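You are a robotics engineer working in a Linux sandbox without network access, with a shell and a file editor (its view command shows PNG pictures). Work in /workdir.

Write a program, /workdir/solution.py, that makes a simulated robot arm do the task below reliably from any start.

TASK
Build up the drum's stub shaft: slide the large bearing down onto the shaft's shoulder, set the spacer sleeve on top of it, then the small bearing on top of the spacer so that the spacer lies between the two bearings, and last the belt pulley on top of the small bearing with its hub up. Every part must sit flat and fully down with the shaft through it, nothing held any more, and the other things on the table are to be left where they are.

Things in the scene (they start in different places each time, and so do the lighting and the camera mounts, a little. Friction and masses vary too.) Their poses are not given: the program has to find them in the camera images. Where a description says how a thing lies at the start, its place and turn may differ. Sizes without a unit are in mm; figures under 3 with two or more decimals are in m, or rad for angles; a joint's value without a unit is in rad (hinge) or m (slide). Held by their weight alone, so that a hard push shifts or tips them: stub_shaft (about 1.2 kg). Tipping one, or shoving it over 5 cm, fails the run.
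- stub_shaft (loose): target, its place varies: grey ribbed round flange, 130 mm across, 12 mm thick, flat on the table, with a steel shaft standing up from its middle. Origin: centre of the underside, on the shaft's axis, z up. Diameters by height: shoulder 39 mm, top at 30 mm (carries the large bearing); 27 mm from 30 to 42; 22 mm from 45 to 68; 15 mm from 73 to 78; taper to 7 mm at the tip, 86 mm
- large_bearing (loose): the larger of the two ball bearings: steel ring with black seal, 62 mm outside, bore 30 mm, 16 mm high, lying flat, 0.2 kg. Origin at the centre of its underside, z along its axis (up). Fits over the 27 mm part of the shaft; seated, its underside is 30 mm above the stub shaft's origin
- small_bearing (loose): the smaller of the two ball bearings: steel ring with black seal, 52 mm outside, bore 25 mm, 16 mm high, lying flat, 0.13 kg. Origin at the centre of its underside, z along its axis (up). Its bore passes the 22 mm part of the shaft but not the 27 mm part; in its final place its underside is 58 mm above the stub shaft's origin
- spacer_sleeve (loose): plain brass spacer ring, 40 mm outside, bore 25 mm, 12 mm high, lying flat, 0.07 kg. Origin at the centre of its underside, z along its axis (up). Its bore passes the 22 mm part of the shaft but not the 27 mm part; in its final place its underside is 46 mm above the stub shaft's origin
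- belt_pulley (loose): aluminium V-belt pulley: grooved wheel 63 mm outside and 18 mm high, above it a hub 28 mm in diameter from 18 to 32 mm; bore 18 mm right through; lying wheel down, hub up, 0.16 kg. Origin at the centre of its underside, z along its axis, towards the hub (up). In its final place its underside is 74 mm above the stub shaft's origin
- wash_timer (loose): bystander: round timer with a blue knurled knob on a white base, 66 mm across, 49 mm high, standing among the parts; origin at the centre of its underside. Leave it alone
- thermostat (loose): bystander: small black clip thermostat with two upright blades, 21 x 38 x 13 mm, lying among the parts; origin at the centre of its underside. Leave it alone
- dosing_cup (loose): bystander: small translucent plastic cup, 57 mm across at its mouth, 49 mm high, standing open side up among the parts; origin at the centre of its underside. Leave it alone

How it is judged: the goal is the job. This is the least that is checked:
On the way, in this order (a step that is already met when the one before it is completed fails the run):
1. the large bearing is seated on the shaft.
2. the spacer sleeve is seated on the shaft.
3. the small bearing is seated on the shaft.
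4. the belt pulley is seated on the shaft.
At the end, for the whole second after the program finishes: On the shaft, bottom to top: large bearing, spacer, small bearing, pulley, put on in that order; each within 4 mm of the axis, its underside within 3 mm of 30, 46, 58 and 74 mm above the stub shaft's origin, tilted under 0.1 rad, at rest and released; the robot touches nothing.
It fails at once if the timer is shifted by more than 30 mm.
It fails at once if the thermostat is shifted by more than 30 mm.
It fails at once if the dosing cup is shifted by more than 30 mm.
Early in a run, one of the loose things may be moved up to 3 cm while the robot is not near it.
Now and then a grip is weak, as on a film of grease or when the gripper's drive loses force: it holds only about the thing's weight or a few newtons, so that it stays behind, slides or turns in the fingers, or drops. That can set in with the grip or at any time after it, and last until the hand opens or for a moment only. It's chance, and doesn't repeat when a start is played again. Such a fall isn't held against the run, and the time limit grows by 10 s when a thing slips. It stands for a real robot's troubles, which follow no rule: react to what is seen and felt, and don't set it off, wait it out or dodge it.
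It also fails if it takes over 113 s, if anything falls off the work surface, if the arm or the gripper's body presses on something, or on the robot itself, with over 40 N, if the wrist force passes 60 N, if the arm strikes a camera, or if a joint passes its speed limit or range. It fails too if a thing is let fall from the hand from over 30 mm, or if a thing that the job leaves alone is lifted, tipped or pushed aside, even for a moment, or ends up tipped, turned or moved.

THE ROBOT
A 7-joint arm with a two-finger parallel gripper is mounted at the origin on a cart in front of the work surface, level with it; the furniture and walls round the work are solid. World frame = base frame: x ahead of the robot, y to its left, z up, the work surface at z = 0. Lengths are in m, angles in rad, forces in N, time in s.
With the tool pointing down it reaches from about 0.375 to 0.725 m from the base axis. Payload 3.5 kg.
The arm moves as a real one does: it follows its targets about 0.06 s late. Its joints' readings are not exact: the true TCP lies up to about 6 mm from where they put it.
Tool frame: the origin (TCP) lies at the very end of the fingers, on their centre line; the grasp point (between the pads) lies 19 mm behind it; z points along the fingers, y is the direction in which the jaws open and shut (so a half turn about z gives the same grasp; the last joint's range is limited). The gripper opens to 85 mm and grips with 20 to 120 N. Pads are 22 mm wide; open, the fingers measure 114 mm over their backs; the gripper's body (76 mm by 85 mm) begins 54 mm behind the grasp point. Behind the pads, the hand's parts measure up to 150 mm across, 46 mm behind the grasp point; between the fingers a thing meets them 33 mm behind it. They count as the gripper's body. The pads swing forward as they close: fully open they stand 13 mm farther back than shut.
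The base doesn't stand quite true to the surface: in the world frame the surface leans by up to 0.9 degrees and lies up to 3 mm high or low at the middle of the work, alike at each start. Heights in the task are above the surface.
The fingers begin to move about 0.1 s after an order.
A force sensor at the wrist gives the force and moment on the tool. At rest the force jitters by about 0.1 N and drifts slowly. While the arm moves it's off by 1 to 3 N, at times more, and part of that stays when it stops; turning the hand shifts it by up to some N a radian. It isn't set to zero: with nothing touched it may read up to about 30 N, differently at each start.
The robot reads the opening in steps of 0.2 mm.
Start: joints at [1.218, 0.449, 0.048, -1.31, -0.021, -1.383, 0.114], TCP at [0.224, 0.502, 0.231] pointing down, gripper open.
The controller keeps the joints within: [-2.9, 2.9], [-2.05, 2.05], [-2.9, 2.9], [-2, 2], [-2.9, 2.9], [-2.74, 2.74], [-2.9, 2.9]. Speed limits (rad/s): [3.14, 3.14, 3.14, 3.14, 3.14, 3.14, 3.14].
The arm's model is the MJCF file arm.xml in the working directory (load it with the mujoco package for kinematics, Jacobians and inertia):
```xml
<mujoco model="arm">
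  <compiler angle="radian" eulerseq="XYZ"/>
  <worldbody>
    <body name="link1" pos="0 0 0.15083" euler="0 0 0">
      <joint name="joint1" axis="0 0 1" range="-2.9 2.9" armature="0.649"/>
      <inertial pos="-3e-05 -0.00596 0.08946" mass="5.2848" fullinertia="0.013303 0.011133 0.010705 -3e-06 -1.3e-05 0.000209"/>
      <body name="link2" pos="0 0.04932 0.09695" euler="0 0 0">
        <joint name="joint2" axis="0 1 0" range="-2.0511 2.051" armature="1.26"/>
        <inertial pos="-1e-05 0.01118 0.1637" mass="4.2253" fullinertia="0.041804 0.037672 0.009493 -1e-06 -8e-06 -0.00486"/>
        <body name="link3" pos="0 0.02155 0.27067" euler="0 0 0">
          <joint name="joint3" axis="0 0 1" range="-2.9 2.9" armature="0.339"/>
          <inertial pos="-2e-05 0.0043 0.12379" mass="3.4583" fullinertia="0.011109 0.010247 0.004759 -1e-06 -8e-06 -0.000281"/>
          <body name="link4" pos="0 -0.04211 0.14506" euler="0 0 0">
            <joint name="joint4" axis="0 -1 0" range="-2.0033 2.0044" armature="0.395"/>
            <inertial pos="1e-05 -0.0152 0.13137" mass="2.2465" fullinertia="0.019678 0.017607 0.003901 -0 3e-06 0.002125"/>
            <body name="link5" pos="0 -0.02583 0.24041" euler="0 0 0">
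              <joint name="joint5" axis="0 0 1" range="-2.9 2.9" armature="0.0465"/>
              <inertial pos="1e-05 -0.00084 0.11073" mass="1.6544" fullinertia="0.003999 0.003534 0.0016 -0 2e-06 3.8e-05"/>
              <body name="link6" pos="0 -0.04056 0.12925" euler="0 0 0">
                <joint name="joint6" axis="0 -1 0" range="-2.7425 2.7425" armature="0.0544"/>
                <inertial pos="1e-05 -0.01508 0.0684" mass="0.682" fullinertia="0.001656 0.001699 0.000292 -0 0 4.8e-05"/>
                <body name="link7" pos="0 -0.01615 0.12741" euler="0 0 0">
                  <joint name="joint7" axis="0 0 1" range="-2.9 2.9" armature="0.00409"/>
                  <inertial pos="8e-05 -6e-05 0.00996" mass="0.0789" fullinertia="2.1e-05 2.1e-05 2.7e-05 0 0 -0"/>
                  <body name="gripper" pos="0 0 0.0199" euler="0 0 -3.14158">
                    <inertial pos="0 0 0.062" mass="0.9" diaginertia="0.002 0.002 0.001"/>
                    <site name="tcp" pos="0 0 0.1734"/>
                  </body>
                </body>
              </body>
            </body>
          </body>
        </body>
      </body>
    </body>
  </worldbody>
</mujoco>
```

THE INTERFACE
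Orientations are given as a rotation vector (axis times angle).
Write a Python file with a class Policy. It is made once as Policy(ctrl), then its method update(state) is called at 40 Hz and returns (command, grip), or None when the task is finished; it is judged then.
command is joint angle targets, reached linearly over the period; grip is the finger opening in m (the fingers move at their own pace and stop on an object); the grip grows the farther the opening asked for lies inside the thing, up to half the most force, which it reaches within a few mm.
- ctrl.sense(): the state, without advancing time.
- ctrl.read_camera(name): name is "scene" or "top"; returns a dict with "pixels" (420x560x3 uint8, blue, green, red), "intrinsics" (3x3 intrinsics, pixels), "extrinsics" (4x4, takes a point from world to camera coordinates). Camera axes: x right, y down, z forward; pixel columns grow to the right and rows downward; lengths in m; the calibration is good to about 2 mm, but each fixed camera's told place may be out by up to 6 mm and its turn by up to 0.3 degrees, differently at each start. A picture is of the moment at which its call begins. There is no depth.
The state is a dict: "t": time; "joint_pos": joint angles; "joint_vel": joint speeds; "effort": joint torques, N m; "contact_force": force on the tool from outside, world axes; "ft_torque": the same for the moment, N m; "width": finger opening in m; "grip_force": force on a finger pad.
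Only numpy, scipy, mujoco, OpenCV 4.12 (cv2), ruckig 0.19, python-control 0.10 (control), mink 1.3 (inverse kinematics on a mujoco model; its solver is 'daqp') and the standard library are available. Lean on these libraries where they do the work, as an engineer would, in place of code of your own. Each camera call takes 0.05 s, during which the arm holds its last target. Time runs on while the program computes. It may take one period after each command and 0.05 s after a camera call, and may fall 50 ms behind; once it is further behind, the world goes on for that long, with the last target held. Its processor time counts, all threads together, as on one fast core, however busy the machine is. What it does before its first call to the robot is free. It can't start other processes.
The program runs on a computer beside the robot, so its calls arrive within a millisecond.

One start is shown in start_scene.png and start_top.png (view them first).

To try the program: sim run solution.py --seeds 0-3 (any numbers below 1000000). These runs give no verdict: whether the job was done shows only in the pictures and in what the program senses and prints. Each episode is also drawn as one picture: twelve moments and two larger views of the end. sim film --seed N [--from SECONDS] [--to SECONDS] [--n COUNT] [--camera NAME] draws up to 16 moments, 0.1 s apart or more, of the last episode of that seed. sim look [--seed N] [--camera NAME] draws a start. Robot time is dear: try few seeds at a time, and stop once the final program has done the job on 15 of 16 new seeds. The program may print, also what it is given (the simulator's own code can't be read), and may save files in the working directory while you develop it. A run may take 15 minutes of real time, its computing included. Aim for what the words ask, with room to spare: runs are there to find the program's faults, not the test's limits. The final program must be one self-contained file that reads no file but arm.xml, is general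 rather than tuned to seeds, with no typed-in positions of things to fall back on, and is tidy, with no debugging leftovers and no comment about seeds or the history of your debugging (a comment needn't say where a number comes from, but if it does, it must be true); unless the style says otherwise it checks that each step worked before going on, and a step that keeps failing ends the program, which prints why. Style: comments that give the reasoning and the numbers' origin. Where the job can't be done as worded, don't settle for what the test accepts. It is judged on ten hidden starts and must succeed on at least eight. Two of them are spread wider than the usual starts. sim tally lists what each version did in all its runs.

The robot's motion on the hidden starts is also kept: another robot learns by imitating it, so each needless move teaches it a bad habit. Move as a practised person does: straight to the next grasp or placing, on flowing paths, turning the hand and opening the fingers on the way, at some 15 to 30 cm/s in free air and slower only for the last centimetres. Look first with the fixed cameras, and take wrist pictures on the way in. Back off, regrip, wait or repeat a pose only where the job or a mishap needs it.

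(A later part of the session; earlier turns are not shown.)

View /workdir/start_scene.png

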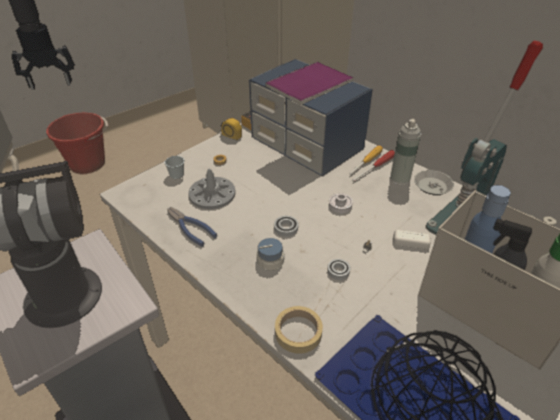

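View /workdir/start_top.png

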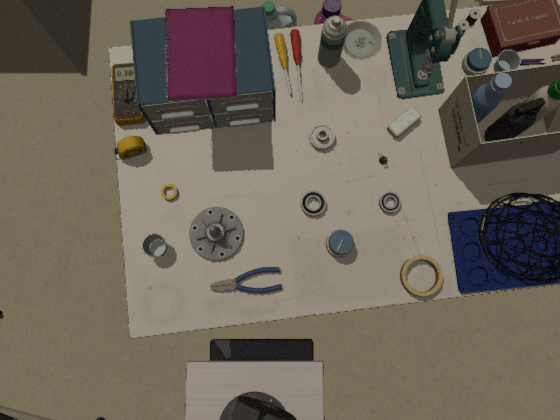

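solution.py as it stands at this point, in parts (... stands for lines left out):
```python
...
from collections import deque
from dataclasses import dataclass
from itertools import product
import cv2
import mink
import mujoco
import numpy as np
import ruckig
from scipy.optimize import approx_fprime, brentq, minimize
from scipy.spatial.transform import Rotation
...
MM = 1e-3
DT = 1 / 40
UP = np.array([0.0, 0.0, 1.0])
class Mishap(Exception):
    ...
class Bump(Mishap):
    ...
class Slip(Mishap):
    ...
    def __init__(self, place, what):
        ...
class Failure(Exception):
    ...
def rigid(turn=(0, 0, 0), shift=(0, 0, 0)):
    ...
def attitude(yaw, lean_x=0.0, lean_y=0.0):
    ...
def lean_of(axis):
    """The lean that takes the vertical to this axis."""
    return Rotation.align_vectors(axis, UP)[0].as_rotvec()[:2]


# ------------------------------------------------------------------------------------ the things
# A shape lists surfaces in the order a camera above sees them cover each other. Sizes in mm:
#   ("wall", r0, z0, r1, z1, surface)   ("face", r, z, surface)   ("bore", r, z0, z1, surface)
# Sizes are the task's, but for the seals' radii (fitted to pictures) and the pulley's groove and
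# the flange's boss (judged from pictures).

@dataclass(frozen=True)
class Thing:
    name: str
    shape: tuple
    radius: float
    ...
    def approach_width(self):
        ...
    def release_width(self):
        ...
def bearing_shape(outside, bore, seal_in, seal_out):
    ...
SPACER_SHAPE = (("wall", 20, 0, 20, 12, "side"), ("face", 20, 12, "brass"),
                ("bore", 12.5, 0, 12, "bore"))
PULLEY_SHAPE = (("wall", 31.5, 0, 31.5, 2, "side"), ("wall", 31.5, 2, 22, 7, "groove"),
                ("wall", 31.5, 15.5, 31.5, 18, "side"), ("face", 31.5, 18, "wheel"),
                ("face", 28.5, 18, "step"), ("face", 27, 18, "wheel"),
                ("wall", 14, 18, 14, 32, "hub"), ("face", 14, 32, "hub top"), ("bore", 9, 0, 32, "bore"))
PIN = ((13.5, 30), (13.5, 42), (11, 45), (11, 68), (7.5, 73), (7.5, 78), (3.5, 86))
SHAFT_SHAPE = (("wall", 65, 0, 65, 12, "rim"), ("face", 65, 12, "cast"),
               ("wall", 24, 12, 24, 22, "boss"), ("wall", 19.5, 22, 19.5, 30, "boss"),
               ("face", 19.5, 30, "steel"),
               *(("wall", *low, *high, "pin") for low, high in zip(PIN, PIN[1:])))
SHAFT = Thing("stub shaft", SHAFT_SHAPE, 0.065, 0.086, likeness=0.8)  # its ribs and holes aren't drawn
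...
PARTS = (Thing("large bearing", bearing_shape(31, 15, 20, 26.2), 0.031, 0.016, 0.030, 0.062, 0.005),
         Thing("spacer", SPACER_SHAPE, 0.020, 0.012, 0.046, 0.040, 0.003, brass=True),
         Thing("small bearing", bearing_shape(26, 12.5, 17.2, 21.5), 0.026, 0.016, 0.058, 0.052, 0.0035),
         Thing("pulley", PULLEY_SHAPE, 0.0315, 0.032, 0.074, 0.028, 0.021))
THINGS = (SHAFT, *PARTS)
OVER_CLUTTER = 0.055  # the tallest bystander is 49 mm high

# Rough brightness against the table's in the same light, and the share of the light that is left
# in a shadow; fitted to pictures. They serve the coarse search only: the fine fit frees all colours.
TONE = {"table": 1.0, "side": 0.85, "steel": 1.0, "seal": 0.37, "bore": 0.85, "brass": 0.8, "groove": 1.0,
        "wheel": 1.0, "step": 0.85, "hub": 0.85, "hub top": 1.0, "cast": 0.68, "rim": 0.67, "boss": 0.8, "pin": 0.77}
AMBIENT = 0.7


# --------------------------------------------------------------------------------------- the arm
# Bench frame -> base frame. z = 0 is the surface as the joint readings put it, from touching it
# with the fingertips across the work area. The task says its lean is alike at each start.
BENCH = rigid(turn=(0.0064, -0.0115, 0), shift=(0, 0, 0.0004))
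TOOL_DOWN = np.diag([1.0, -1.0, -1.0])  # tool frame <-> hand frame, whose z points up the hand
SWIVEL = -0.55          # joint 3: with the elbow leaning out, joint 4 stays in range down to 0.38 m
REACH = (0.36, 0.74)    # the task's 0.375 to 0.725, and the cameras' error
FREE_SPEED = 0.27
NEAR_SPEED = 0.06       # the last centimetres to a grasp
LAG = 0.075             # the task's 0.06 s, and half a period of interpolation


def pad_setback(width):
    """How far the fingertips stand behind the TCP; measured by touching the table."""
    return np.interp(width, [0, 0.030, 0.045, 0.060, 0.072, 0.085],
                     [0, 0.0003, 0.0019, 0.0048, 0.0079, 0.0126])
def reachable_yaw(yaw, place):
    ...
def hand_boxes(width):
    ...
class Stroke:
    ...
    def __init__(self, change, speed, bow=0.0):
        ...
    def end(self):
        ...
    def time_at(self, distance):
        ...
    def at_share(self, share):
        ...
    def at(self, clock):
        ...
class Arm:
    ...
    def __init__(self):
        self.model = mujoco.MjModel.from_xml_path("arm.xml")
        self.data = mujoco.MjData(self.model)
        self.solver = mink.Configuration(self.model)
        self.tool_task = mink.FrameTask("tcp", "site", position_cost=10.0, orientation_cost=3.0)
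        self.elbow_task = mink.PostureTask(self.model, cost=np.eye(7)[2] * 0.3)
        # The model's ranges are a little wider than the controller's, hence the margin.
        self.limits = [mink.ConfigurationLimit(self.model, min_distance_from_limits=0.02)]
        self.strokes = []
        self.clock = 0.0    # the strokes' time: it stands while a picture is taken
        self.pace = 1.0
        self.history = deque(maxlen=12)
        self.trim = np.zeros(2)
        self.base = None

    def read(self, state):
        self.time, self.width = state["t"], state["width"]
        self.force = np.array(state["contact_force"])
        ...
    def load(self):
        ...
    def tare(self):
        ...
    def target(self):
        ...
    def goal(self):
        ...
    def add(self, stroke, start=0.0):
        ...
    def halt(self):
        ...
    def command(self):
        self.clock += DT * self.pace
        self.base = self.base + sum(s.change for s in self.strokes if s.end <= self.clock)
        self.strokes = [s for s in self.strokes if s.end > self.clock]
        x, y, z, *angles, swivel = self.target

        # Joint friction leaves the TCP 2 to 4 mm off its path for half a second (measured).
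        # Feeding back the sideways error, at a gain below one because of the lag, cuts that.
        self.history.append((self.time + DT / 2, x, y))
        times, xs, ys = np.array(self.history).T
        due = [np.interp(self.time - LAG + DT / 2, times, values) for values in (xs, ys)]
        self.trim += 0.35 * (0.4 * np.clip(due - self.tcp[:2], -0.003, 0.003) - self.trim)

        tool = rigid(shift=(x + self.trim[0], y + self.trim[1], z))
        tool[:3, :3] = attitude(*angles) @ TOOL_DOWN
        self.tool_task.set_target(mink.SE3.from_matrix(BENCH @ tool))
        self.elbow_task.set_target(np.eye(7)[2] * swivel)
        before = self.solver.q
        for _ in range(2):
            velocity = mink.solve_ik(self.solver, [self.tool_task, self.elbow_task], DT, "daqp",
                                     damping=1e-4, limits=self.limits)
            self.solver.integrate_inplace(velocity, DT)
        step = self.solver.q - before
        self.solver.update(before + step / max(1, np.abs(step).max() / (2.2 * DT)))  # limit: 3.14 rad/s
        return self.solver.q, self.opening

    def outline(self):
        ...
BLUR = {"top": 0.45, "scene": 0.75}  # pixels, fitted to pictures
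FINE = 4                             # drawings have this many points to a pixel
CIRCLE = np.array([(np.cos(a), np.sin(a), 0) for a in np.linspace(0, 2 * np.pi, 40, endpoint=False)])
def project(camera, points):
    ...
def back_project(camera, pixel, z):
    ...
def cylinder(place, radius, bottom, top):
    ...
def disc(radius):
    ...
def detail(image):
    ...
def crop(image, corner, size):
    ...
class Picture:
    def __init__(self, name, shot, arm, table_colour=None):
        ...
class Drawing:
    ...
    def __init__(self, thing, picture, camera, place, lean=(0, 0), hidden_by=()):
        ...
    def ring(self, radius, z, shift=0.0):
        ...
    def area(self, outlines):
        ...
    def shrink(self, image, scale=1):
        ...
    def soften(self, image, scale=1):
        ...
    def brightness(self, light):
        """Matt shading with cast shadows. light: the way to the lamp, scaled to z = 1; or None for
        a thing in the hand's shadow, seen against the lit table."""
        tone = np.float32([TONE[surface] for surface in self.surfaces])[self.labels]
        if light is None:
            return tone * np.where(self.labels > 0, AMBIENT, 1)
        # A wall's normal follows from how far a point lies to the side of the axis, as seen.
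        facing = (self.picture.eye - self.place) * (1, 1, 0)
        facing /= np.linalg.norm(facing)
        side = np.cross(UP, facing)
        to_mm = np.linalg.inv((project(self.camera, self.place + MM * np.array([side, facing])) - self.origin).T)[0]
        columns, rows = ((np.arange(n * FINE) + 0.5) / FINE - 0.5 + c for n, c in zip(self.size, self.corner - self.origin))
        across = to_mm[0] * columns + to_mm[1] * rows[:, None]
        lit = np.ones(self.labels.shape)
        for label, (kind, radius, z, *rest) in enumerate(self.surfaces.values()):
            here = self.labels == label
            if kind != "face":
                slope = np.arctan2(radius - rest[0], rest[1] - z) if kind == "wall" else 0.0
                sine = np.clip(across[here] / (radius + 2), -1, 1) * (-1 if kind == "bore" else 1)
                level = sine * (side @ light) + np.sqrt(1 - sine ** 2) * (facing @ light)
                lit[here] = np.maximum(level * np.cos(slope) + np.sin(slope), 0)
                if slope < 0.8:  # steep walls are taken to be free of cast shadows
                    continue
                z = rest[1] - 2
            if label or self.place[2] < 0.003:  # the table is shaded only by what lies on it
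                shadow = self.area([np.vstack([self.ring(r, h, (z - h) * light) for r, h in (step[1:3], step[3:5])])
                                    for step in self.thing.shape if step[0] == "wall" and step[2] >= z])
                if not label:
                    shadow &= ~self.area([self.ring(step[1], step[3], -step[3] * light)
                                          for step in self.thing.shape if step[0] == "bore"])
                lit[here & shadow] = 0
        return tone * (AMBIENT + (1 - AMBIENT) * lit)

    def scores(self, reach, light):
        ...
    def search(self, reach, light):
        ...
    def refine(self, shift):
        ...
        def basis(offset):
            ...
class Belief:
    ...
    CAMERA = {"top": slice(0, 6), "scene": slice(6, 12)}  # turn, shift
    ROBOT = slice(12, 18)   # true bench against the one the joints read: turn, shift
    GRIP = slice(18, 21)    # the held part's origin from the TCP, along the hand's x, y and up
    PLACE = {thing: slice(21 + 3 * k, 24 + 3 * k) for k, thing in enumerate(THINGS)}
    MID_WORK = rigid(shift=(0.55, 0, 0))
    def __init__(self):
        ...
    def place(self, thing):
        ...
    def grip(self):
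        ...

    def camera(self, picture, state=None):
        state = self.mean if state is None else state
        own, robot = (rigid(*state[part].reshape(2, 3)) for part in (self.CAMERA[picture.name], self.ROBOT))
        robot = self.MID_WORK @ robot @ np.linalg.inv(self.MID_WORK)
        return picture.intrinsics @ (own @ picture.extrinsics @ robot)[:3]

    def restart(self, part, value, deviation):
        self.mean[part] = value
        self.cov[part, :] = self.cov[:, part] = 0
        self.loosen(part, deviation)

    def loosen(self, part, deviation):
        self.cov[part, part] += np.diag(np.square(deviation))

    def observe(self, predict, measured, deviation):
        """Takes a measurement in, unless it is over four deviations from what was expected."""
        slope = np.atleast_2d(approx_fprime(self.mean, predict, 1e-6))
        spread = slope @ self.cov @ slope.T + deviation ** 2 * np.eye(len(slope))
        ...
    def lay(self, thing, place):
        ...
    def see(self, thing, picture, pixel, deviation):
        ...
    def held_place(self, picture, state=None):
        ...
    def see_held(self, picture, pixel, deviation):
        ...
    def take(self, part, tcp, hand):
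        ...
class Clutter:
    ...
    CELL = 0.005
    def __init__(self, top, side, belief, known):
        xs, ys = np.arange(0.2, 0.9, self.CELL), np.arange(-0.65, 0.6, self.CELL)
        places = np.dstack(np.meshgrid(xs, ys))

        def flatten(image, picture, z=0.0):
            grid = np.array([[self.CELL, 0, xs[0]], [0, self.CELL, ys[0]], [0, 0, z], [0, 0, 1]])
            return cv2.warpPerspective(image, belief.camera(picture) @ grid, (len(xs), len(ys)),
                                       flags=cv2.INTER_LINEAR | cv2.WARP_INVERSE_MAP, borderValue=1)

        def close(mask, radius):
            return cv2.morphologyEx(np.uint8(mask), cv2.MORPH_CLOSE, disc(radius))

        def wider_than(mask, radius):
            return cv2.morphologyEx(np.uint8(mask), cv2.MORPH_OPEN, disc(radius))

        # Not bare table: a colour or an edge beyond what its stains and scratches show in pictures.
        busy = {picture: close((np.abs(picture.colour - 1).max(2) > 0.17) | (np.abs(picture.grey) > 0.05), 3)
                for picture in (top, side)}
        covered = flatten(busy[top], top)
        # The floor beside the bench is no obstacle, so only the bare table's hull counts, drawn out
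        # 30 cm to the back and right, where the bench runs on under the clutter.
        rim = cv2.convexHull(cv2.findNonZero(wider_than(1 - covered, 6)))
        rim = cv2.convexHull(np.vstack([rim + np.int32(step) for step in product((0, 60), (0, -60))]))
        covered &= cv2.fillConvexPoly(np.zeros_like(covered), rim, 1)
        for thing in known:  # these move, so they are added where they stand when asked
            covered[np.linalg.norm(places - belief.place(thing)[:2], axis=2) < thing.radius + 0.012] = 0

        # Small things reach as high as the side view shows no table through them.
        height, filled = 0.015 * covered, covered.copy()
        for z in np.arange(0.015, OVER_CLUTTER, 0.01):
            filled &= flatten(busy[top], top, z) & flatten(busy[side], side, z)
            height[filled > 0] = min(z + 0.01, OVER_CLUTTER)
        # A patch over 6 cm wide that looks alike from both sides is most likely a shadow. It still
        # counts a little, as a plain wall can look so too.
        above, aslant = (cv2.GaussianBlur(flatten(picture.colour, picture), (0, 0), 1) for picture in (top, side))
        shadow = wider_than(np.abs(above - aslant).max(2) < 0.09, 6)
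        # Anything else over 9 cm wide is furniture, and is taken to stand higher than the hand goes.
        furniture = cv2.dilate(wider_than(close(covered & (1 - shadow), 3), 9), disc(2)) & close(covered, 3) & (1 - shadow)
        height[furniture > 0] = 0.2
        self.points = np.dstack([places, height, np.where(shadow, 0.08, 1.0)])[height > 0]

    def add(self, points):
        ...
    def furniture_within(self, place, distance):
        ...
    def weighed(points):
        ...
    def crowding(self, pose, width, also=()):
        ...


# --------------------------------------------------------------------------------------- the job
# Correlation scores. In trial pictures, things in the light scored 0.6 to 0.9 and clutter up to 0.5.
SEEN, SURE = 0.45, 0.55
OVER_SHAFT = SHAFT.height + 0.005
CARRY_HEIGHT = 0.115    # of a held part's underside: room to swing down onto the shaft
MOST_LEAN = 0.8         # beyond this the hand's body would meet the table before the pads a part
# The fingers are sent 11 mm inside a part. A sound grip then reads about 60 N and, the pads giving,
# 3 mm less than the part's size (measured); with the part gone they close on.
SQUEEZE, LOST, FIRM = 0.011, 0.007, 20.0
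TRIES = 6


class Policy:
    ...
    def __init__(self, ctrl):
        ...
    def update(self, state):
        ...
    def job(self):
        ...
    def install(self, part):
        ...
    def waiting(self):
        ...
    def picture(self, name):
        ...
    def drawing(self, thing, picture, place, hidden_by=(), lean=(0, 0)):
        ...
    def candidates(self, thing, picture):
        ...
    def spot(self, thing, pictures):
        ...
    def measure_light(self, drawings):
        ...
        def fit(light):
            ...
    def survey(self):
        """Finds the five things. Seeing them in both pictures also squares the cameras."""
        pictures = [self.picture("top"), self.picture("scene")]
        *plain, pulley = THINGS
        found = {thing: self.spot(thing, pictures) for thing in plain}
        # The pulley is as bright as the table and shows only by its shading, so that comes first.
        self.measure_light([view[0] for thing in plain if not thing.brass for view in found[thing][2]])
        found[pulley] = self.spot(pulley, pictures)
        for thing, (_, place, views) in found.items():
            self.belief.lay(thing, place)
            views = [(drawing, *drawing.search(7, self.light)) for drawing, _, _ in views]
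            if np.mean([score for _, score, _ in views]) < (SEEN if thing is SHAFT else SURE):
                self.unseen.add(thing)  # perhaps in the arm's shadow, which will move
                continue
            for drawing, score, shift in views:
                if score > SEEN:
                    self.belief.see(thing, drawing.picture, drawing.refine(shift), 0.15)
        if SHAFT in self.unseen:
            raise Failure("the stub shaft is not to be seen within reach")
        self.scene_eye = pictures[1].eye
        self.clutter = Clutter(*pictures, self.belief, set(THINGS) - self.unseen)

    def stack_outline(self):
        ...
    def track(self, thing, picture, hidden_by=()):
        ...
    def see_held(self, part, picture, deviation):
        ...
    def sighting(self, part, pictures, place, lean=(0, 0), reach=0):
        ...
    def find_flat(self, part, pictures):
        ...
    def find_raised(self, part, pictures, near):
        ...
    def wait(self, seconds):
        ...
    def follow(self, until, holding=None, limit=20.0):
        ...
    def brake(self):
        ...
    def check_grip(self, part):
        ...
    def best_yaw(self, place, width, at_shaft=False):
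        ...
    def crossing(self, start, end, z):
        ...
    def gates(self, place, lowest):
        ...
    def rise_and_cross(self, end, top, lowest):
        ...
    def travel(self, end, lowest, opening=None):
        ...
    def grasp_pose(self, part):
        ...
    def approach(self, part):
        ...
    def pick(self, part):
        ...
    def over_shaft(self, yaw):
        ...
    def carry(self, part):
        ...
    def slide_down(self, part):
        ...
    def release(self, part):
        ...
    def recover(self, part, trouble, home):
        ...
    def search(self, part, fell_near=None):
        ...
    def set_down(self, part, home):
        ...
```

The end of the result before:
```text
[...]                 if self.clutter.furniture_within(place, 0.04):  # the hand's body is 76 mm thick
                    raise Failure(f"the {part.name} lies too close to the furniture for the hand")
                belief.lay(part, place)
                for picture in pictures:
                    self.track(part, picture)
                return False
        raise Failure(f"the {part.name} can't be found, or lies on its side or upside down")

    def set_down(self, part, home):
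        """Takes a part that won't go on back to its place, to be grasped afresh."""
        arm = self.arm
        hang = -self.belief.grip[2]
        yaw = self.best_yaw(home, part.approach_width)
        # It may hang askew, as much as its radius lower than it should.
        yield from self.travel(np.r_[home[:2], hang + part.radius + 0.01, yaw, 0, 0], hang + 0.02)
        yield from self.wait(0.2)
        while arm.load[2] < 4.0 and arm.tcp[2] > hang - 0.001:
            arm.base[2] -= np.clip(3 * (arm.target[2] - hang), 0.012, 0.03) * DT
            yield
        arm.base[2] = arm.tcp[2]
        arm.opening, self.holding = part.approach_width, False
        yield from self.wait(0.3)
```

```bash
cd /workdir && cp solution.py dev/v3_pre_tidy.py && python - <<'EOF'
s=open('solution.py').read()
def rep(a,b,n=1):
    global s
    assert s.count(a)==n,(a,s.count(a))
    s=s.replace(a,b)
rep('''# Sizes are the task's, but for the seals' radii (fitted to pictures) and the pulley's groove and
# the flange's boss (judged from pictures).''','''# Sizes are the task's, but for the seals' radii (fitted to pictures) and the pulley's groove and
# step and the flange's boss (judged from pictures).''')
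rep('''# in a shadow; fitted to pictures. They serve the coarse search only: the fine fit frees all colours.
TONE = {"table": 1.0, "side": 0.85, "steel": 1.0, "seal": 0.37, "bore": 0.85, "brass": 0.8, "groove": 1.0,
        "wheel": 1.0, "step": 0.85, "hub": 0.85, "hub top": 1.0, "cast": 0.68, "rim": 0.67, "boss": 0.8, "pin": 0.77}''',
'''# in a shadow; typical values in pictures. They serve the coarse search only: the fine fit frees all
# colours.
TONE = {"table": 1.0, "side": 0.85, "steel": 1.0, "seal": 0.37, "bore": 0.85, "brass": 0.8,
        "groove": 1.0, "wheel": 1.0, "step": 0.85, "hub": 0.85, "hub top": 1.0,
        "cast": 0.68, "rim": 0.67, "boss": 0.8, "pin": 0.77}''')
rep('''LAG = 0.075             # the task's 0.06 s, and half a period of interpolation''',
    '''LAG = 0.075             # from a command to the TCP's being there (measured)''')
rep('''        self.history.append((self.time + DT / 2, x, y))''','''        self.history.append((self.time, x, y))''')
rep('''np.interp(self.time - LAG + DT / 2, times, values)''','''np.interp(self.time - LAG, times, values)''')
rep('''        columns, rows = ((np.arange(n * FINE) + 0.5) / FINE - 0.5 + c for n, c in zip(self.size, self.corner - self.origin))''',
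'''        columns, rows = ((np.arange(n * FINE) + 0.5) / FINE - 0.5 + c
                         for n, c in zip(self.size, self.corner - self.origin))''')
rep('''        shadow = wider_than(np.abs(above - aslant).max(2) < 0.09, 6)
''','''        shadow = wider_than(np.abs(above - aslant).max(2) < 0.09, 6)
''')
rep('''        furniture = cv2.dilate(wider_than(close(covered & (1 - shadow), 3), 9), disc(2)) & close(covered, 3) & (1 - shadow)
''','''        bulk = wider_than(close(covered & (1 - shadow), 3), 9)
        furniture = cv2.dilate(bulk, disc(2)) & close(covered, 3) & (1 - shadow)
''')
rep('''MOST_LEAN = 0.8         # beyond this the hand's body would meet the table before the pads a part''',
    '''MOST_LEAN = 0.8         # the hand isn't leaned past about 45 degrees, to keep its body off the table''')
rep('''        # The pulley is as bright as the table and shows only by its shading, so that comes first.''',
    '''        # The pulley is as bright as the table and shows only by its shading, so it needs the light.''')
rep('''        own, robot = (rigid(*state[part].reshape(2, 3)) for part in (self.CAMERA[picture.name], self.ROBOT))''',
    '''        own, robot = (rigid(*state[block].reshape(2, 3)) for block in (self.CAMERA[picture.name], self.ROBOT))''')
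rep('''    def restart(self, part, value, deviation):
        self.mean[part] = value
        self.cov[part, :] = self.cov[:, part] = 0
        self.loosen(part, deviation)

    def loosen(self, part, deviation):
        self.cov[part, part] += np.diag(np.square(deviation))''','''    def restart(self, block, value, deviation):
        self.mean[block] = value
        self.cov[block, :] = self.cov[:, block] = 0
        self.loosen(block, deviation)

    def loosen(self, block, deviation):
        self.cov[block, block] += np.diag(np.square(deviation))''')
rep('''        self.trim = np.zeros(2)
        self.base = None
''','''        self.trim = np.zeros(2)
        # Set by the first state: the pose the strokes add to, the opening asked for, the force's zero.
        self.base = self.opening = self.free_force = None
        # From each state. Hand: its attitude; joints: their places.
        self.time = self.width = self.force = self.grip_force = self.tcp = self.hand = self.joints = None
''')
open('solution.py','w').write(s)
EOF
awk 'length>120' solution.py; python -m pyflakes solution.py 2>/dev/null; cat dev/dry.py | head -60; OMP_NUM_THREADS=1 python dev/dry.py 2>&1 | tail -60
```

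```text
import sys,pickle,glob,time,io,contextlib; sys.path.insert(0,'/workdir')
import os; os.chdir('/workdir')
from solution import *
import matplotlib; matplotlib.use('Agg'); import matplotlib.pyplot as P
fs=sorted(glob.glob('dev/cap/s*.pkl'));f,ax=P.subplots(8,6,figsize=(20,19))
for fn,a in zip(fs,ax.ravel()):
    d=pickle.load(open(fn,'rb'));st=dict(d['st'])
    class C:
        def sense(s): return st
        def read_camera(s,n): return d[n,0]
    p=Policy(C());Q=[st['joint_pos']]*3;T=[];err=0;bows=[];slow=0;oc=p.crossing
    def cr(*k):
        r=oc(*k);bows.append(r.bow);return r
    p.crossing=cr;p.see_held=lambda *k:None
    with contextlib.redirect_stdout(io.StringIO()) as o:
      while True:
        t=time.process_time();r=p.update(st);slow=max(slow,(time.process_time()-t)*(st['t']>0))
        if r is None: break
        Q.append(r[0]);part=PARTS[min(len(p.stack),3)];T.append(p.arm.tcp)
        w=st['width']+np.clip(r[1]-st['width'],-.00375,.00375);g=0
        if r[1]<part.grip_width and w<part.grip_width-.002 and (p.holding or p.arm.tcp[2]<.03): w=part.grip_width-.003;g=60
        F=np.zeros(3)
        if p.holding and np.linalg.norm((p.arm.tcp-p.belief.place(SHAFT))[:2])<.01: F[2]=max(0,part.seat-p.belief.grip[2]-p.arm.tcp[2])*1e4
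        st=dict(t=st['t']+DT,joint_pos=Q[-3],width=w,grip_force=g,contact_force=F+d['st']['contact_force'])
    Q=np.array(Q);T=np.array(T)
    print(fn[8:12],o.getvalue().strip().split('\n')[-1][:16],o.getvalue().count('\n'),'q4 %.2f %.2f q7 %.2f v %.2f slow %.0fms'%(Q[:,3].min(),Q[:,3].max(),Q[:,6].min(),np.abs(np.diff(Q,axis=0)).max()/DT,slow*1e3),[b for b in bows if b])
    c=p.clutter.points;c=c[::3];a.scatter(-c[:,1],c[:,0],c=c[:,2]*(c[:,3]>.5),s=3,vmin=-.03,vmax=.25,cmap='Greys',marker='s');a.plot(-T[:,1],T[:,0],'r',lw=1);a.set_aspect(1);a.set_title(fn[8:12],fontsize=9);a.axis('off')
P.tight_layout();P.savefig('dev/m.png',dpi=95)
s000 Done at 25.9 s:  5 q4 -1.87 -0.76 q7 -1.44 v 0.89 slow 42ms []
s001 Done at 25.1 s:  5 q4 -1.87 -1.28 q7 -1.53 v 1.37 slow 42ms []
s002 Done at 25.5 s:  5 q4 -1.87 -0.99 q7 -1.62 v 0.75 slow 39ms []
s003 Done at 24.9 s:  5 q4 -1.93 -1.12 q7 -1.94 v 0.80 slow 51ms [0.02]
s004 Done at 24.5 s:  5 q4 -1.75 -1.07 q7 -1.72 v 1.05 slow 44ms []
s005 Done at 24.5 s:  5 q4 -1.80 -1.02 q7 -1.47 v 0.93 slow 41ms []
s006 Done at 25.8 s:  5 q4 -1.81 -1.02 q7 -1.86 v 0.75 slow 45ms []
s007 Done at 26.9 s:  5 q4 -1.92 -0.82 q7 -1.63 v 0.73 slow 41ms []
s008 Done at 28.2 s:  5 q4 -1.73 -0.64 q7 -1.63 v 0.89 slow 46ms []
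s009 Done at 25.3 s:  5 q4 -1.89 -1.11 q7 -1.91 v 1.09 slow 42ms []
s010 Done at 25.8 s:  5 q4 -1.78 -1.20 q7 -1.78 v 0.82 slow 46ms []
s011 Done at 22.6 s:  5 q4 -1.72 -1.20 q7 -1.74 v 0.88 slow 44ms []
s100 Done at 27.2 s:  5 q4 -1.92 -0.87 q7 -1.79 v 0.74 slow 49ms []
s101 Done at 25.8 s:  5 q4 -1.93 -0.66 q7 -1.79 v 0.78 slow 42ms [0.02]
s102 Done at 25.3 s:  5 q4 -1.82 -0.63 q7 -1.45 v 1.01 slow 44ms []
s103 Done at 27.6 s:  5 q4 -1.95 -0.79 q7 -1.91 v 1.14 slow 45ms [0.07]
s104 Done at 23.6 s:  5 q4 -1.91 -0.89 q7 -1.82 v 0.80 slow 43ms []
s105 Done at 23.9 s:  5 q4 -1.53 -0.89 q7 -1.50 v 0.83 slow 47ms []
s106 Done at 27.7 s:  5 q4 -1.86 -1.06 q7 -1.25 v 0.92 slow 41ms []
s107 Done at 23.9 s:  5 q4 -1.73 -1.09 q7 -1.52 v 1.01 slow 40ms []
s108 Done at 24.4 s:  5 q4 -1.91 -0.66 q7 -1.85 v 0.99 slow 50ms [0.07]
s109 Done at 25.1 s:  5 q4 -1.81 -1.12 q7 -1.92 v 0.75 slow 38ms []
s110 Done at 24.6 s:  5 q4 -1.82 -1.10 q7 -2.24 v 1.28 slow 45ms []
s111 Done at 26.0 s:  5 q4 -1.97 -0.79 q7 -1.43 v 0.99 slow 44ms [0.02]
s112 Done at 25.6 s:  5 q4 -1.93 -0.85 q7 -1.72 v 0.75 slow 48ms [0.02]
s113 Done at 26.4 s:  5 q4 -1.81 -1.07 q7 -1.66 v 0.71 slow 43ms []
s114 Done at 24.6 s:  5 q4 -1.93 -0.76 q7 -2.08 v 1.23 slow 85ms [0.02, 0.07, -0.07]
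s115 Done at 22.4 s:  5 q4 -1.70 -1.16 q7 -1.77 v 0.94 slow 47ms []
s116 Done at 26.2 s:  5 q4 -1.95 -0.92 q7 -1.66 v 0.85 slow 38ms []
s117 Done at 26.8 s:  5 q4 -1.83 -0.69 q7 -2.00 v 0.99 slow 44ms []
s118 Done at 23.7 s:  5 q4 -1.86 -0.87 q7 -1.80 v 0.94 slow 39ms []
s119 Done at 25.5 s:  5 q4 -1.87 -0.78 q7 -1.48 v 0.88 slow 43ms []
s120 Done at 24.7 s:  5 q4 -1.46 -0.76 q7 -2.07 v 1.10 slow 48ms []
s121 Done at 24.2 s:  5 q4 -1.69 -1.01 q7 -1.70 v 1.03 slow 43ms []
s122 Done at 24.8 s:  5 q4 -1.91 -1.00 q7 -1.53 v 0.73 slow 51ms []
s123 Done at 25.7 s:  5 q4 -1.84 -1.06 q7 -1.69 v 0.73 slow 49ms []
s124 Done at 28.7 s:  5 q4 -1.71 -0.69 q7 -1.96 v 0.85 slow 44ms []
s125 Done at 26.7 s:  5 q4 -1.79 -0.75 q7 -1.60 v 0.86 slow 39ms []
s126 Done at 23.4 s:  5 q4 -1.82 -1.14 q7 -1.54 v 1.11 slow 41ms []
s127 Done at 26.1 s:  5 q4 -1.83 -1.00 q7 -1.94 v 0.84 slow 38ms []
s128 Done at 24.0 s:  5 q4 -1.75 -1.11 q7 -1.60 v 0.89 slow 39ms []
s129 Done at 26.5 s:  5 q4 -1.88 -0.77 q7 -2.16 v 0.99 slow 42ms []
s130 Done at 25.7 s:  5 q4 -1.93 -0.88 q7 -1.86 v 0.91 slow 45ms []
s131 Done at 27.4 s:  5 q4 -1.83 -0.96 q7 -1.77 v 0.71 slow 50ms []
s132 Done at 24.3 s:  5 q4 -1.51 -0.71 q7 -1.80 v 0.80 slow 48ms []
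s133 Done at 26.1 s:  5 q4 -1.69 -0.68 q7 -1.64 v 0.86 slow 122ms []
s134 Done at 25.6 s:  5 q4 -1.83 -0.87 q7 -1.79 v 0.72 slow 42ms []
s135 Done at 24.7 s:  5 q4 -1.85 -0.67 q7 -1.76 v 0.97 slow 50ms []
```

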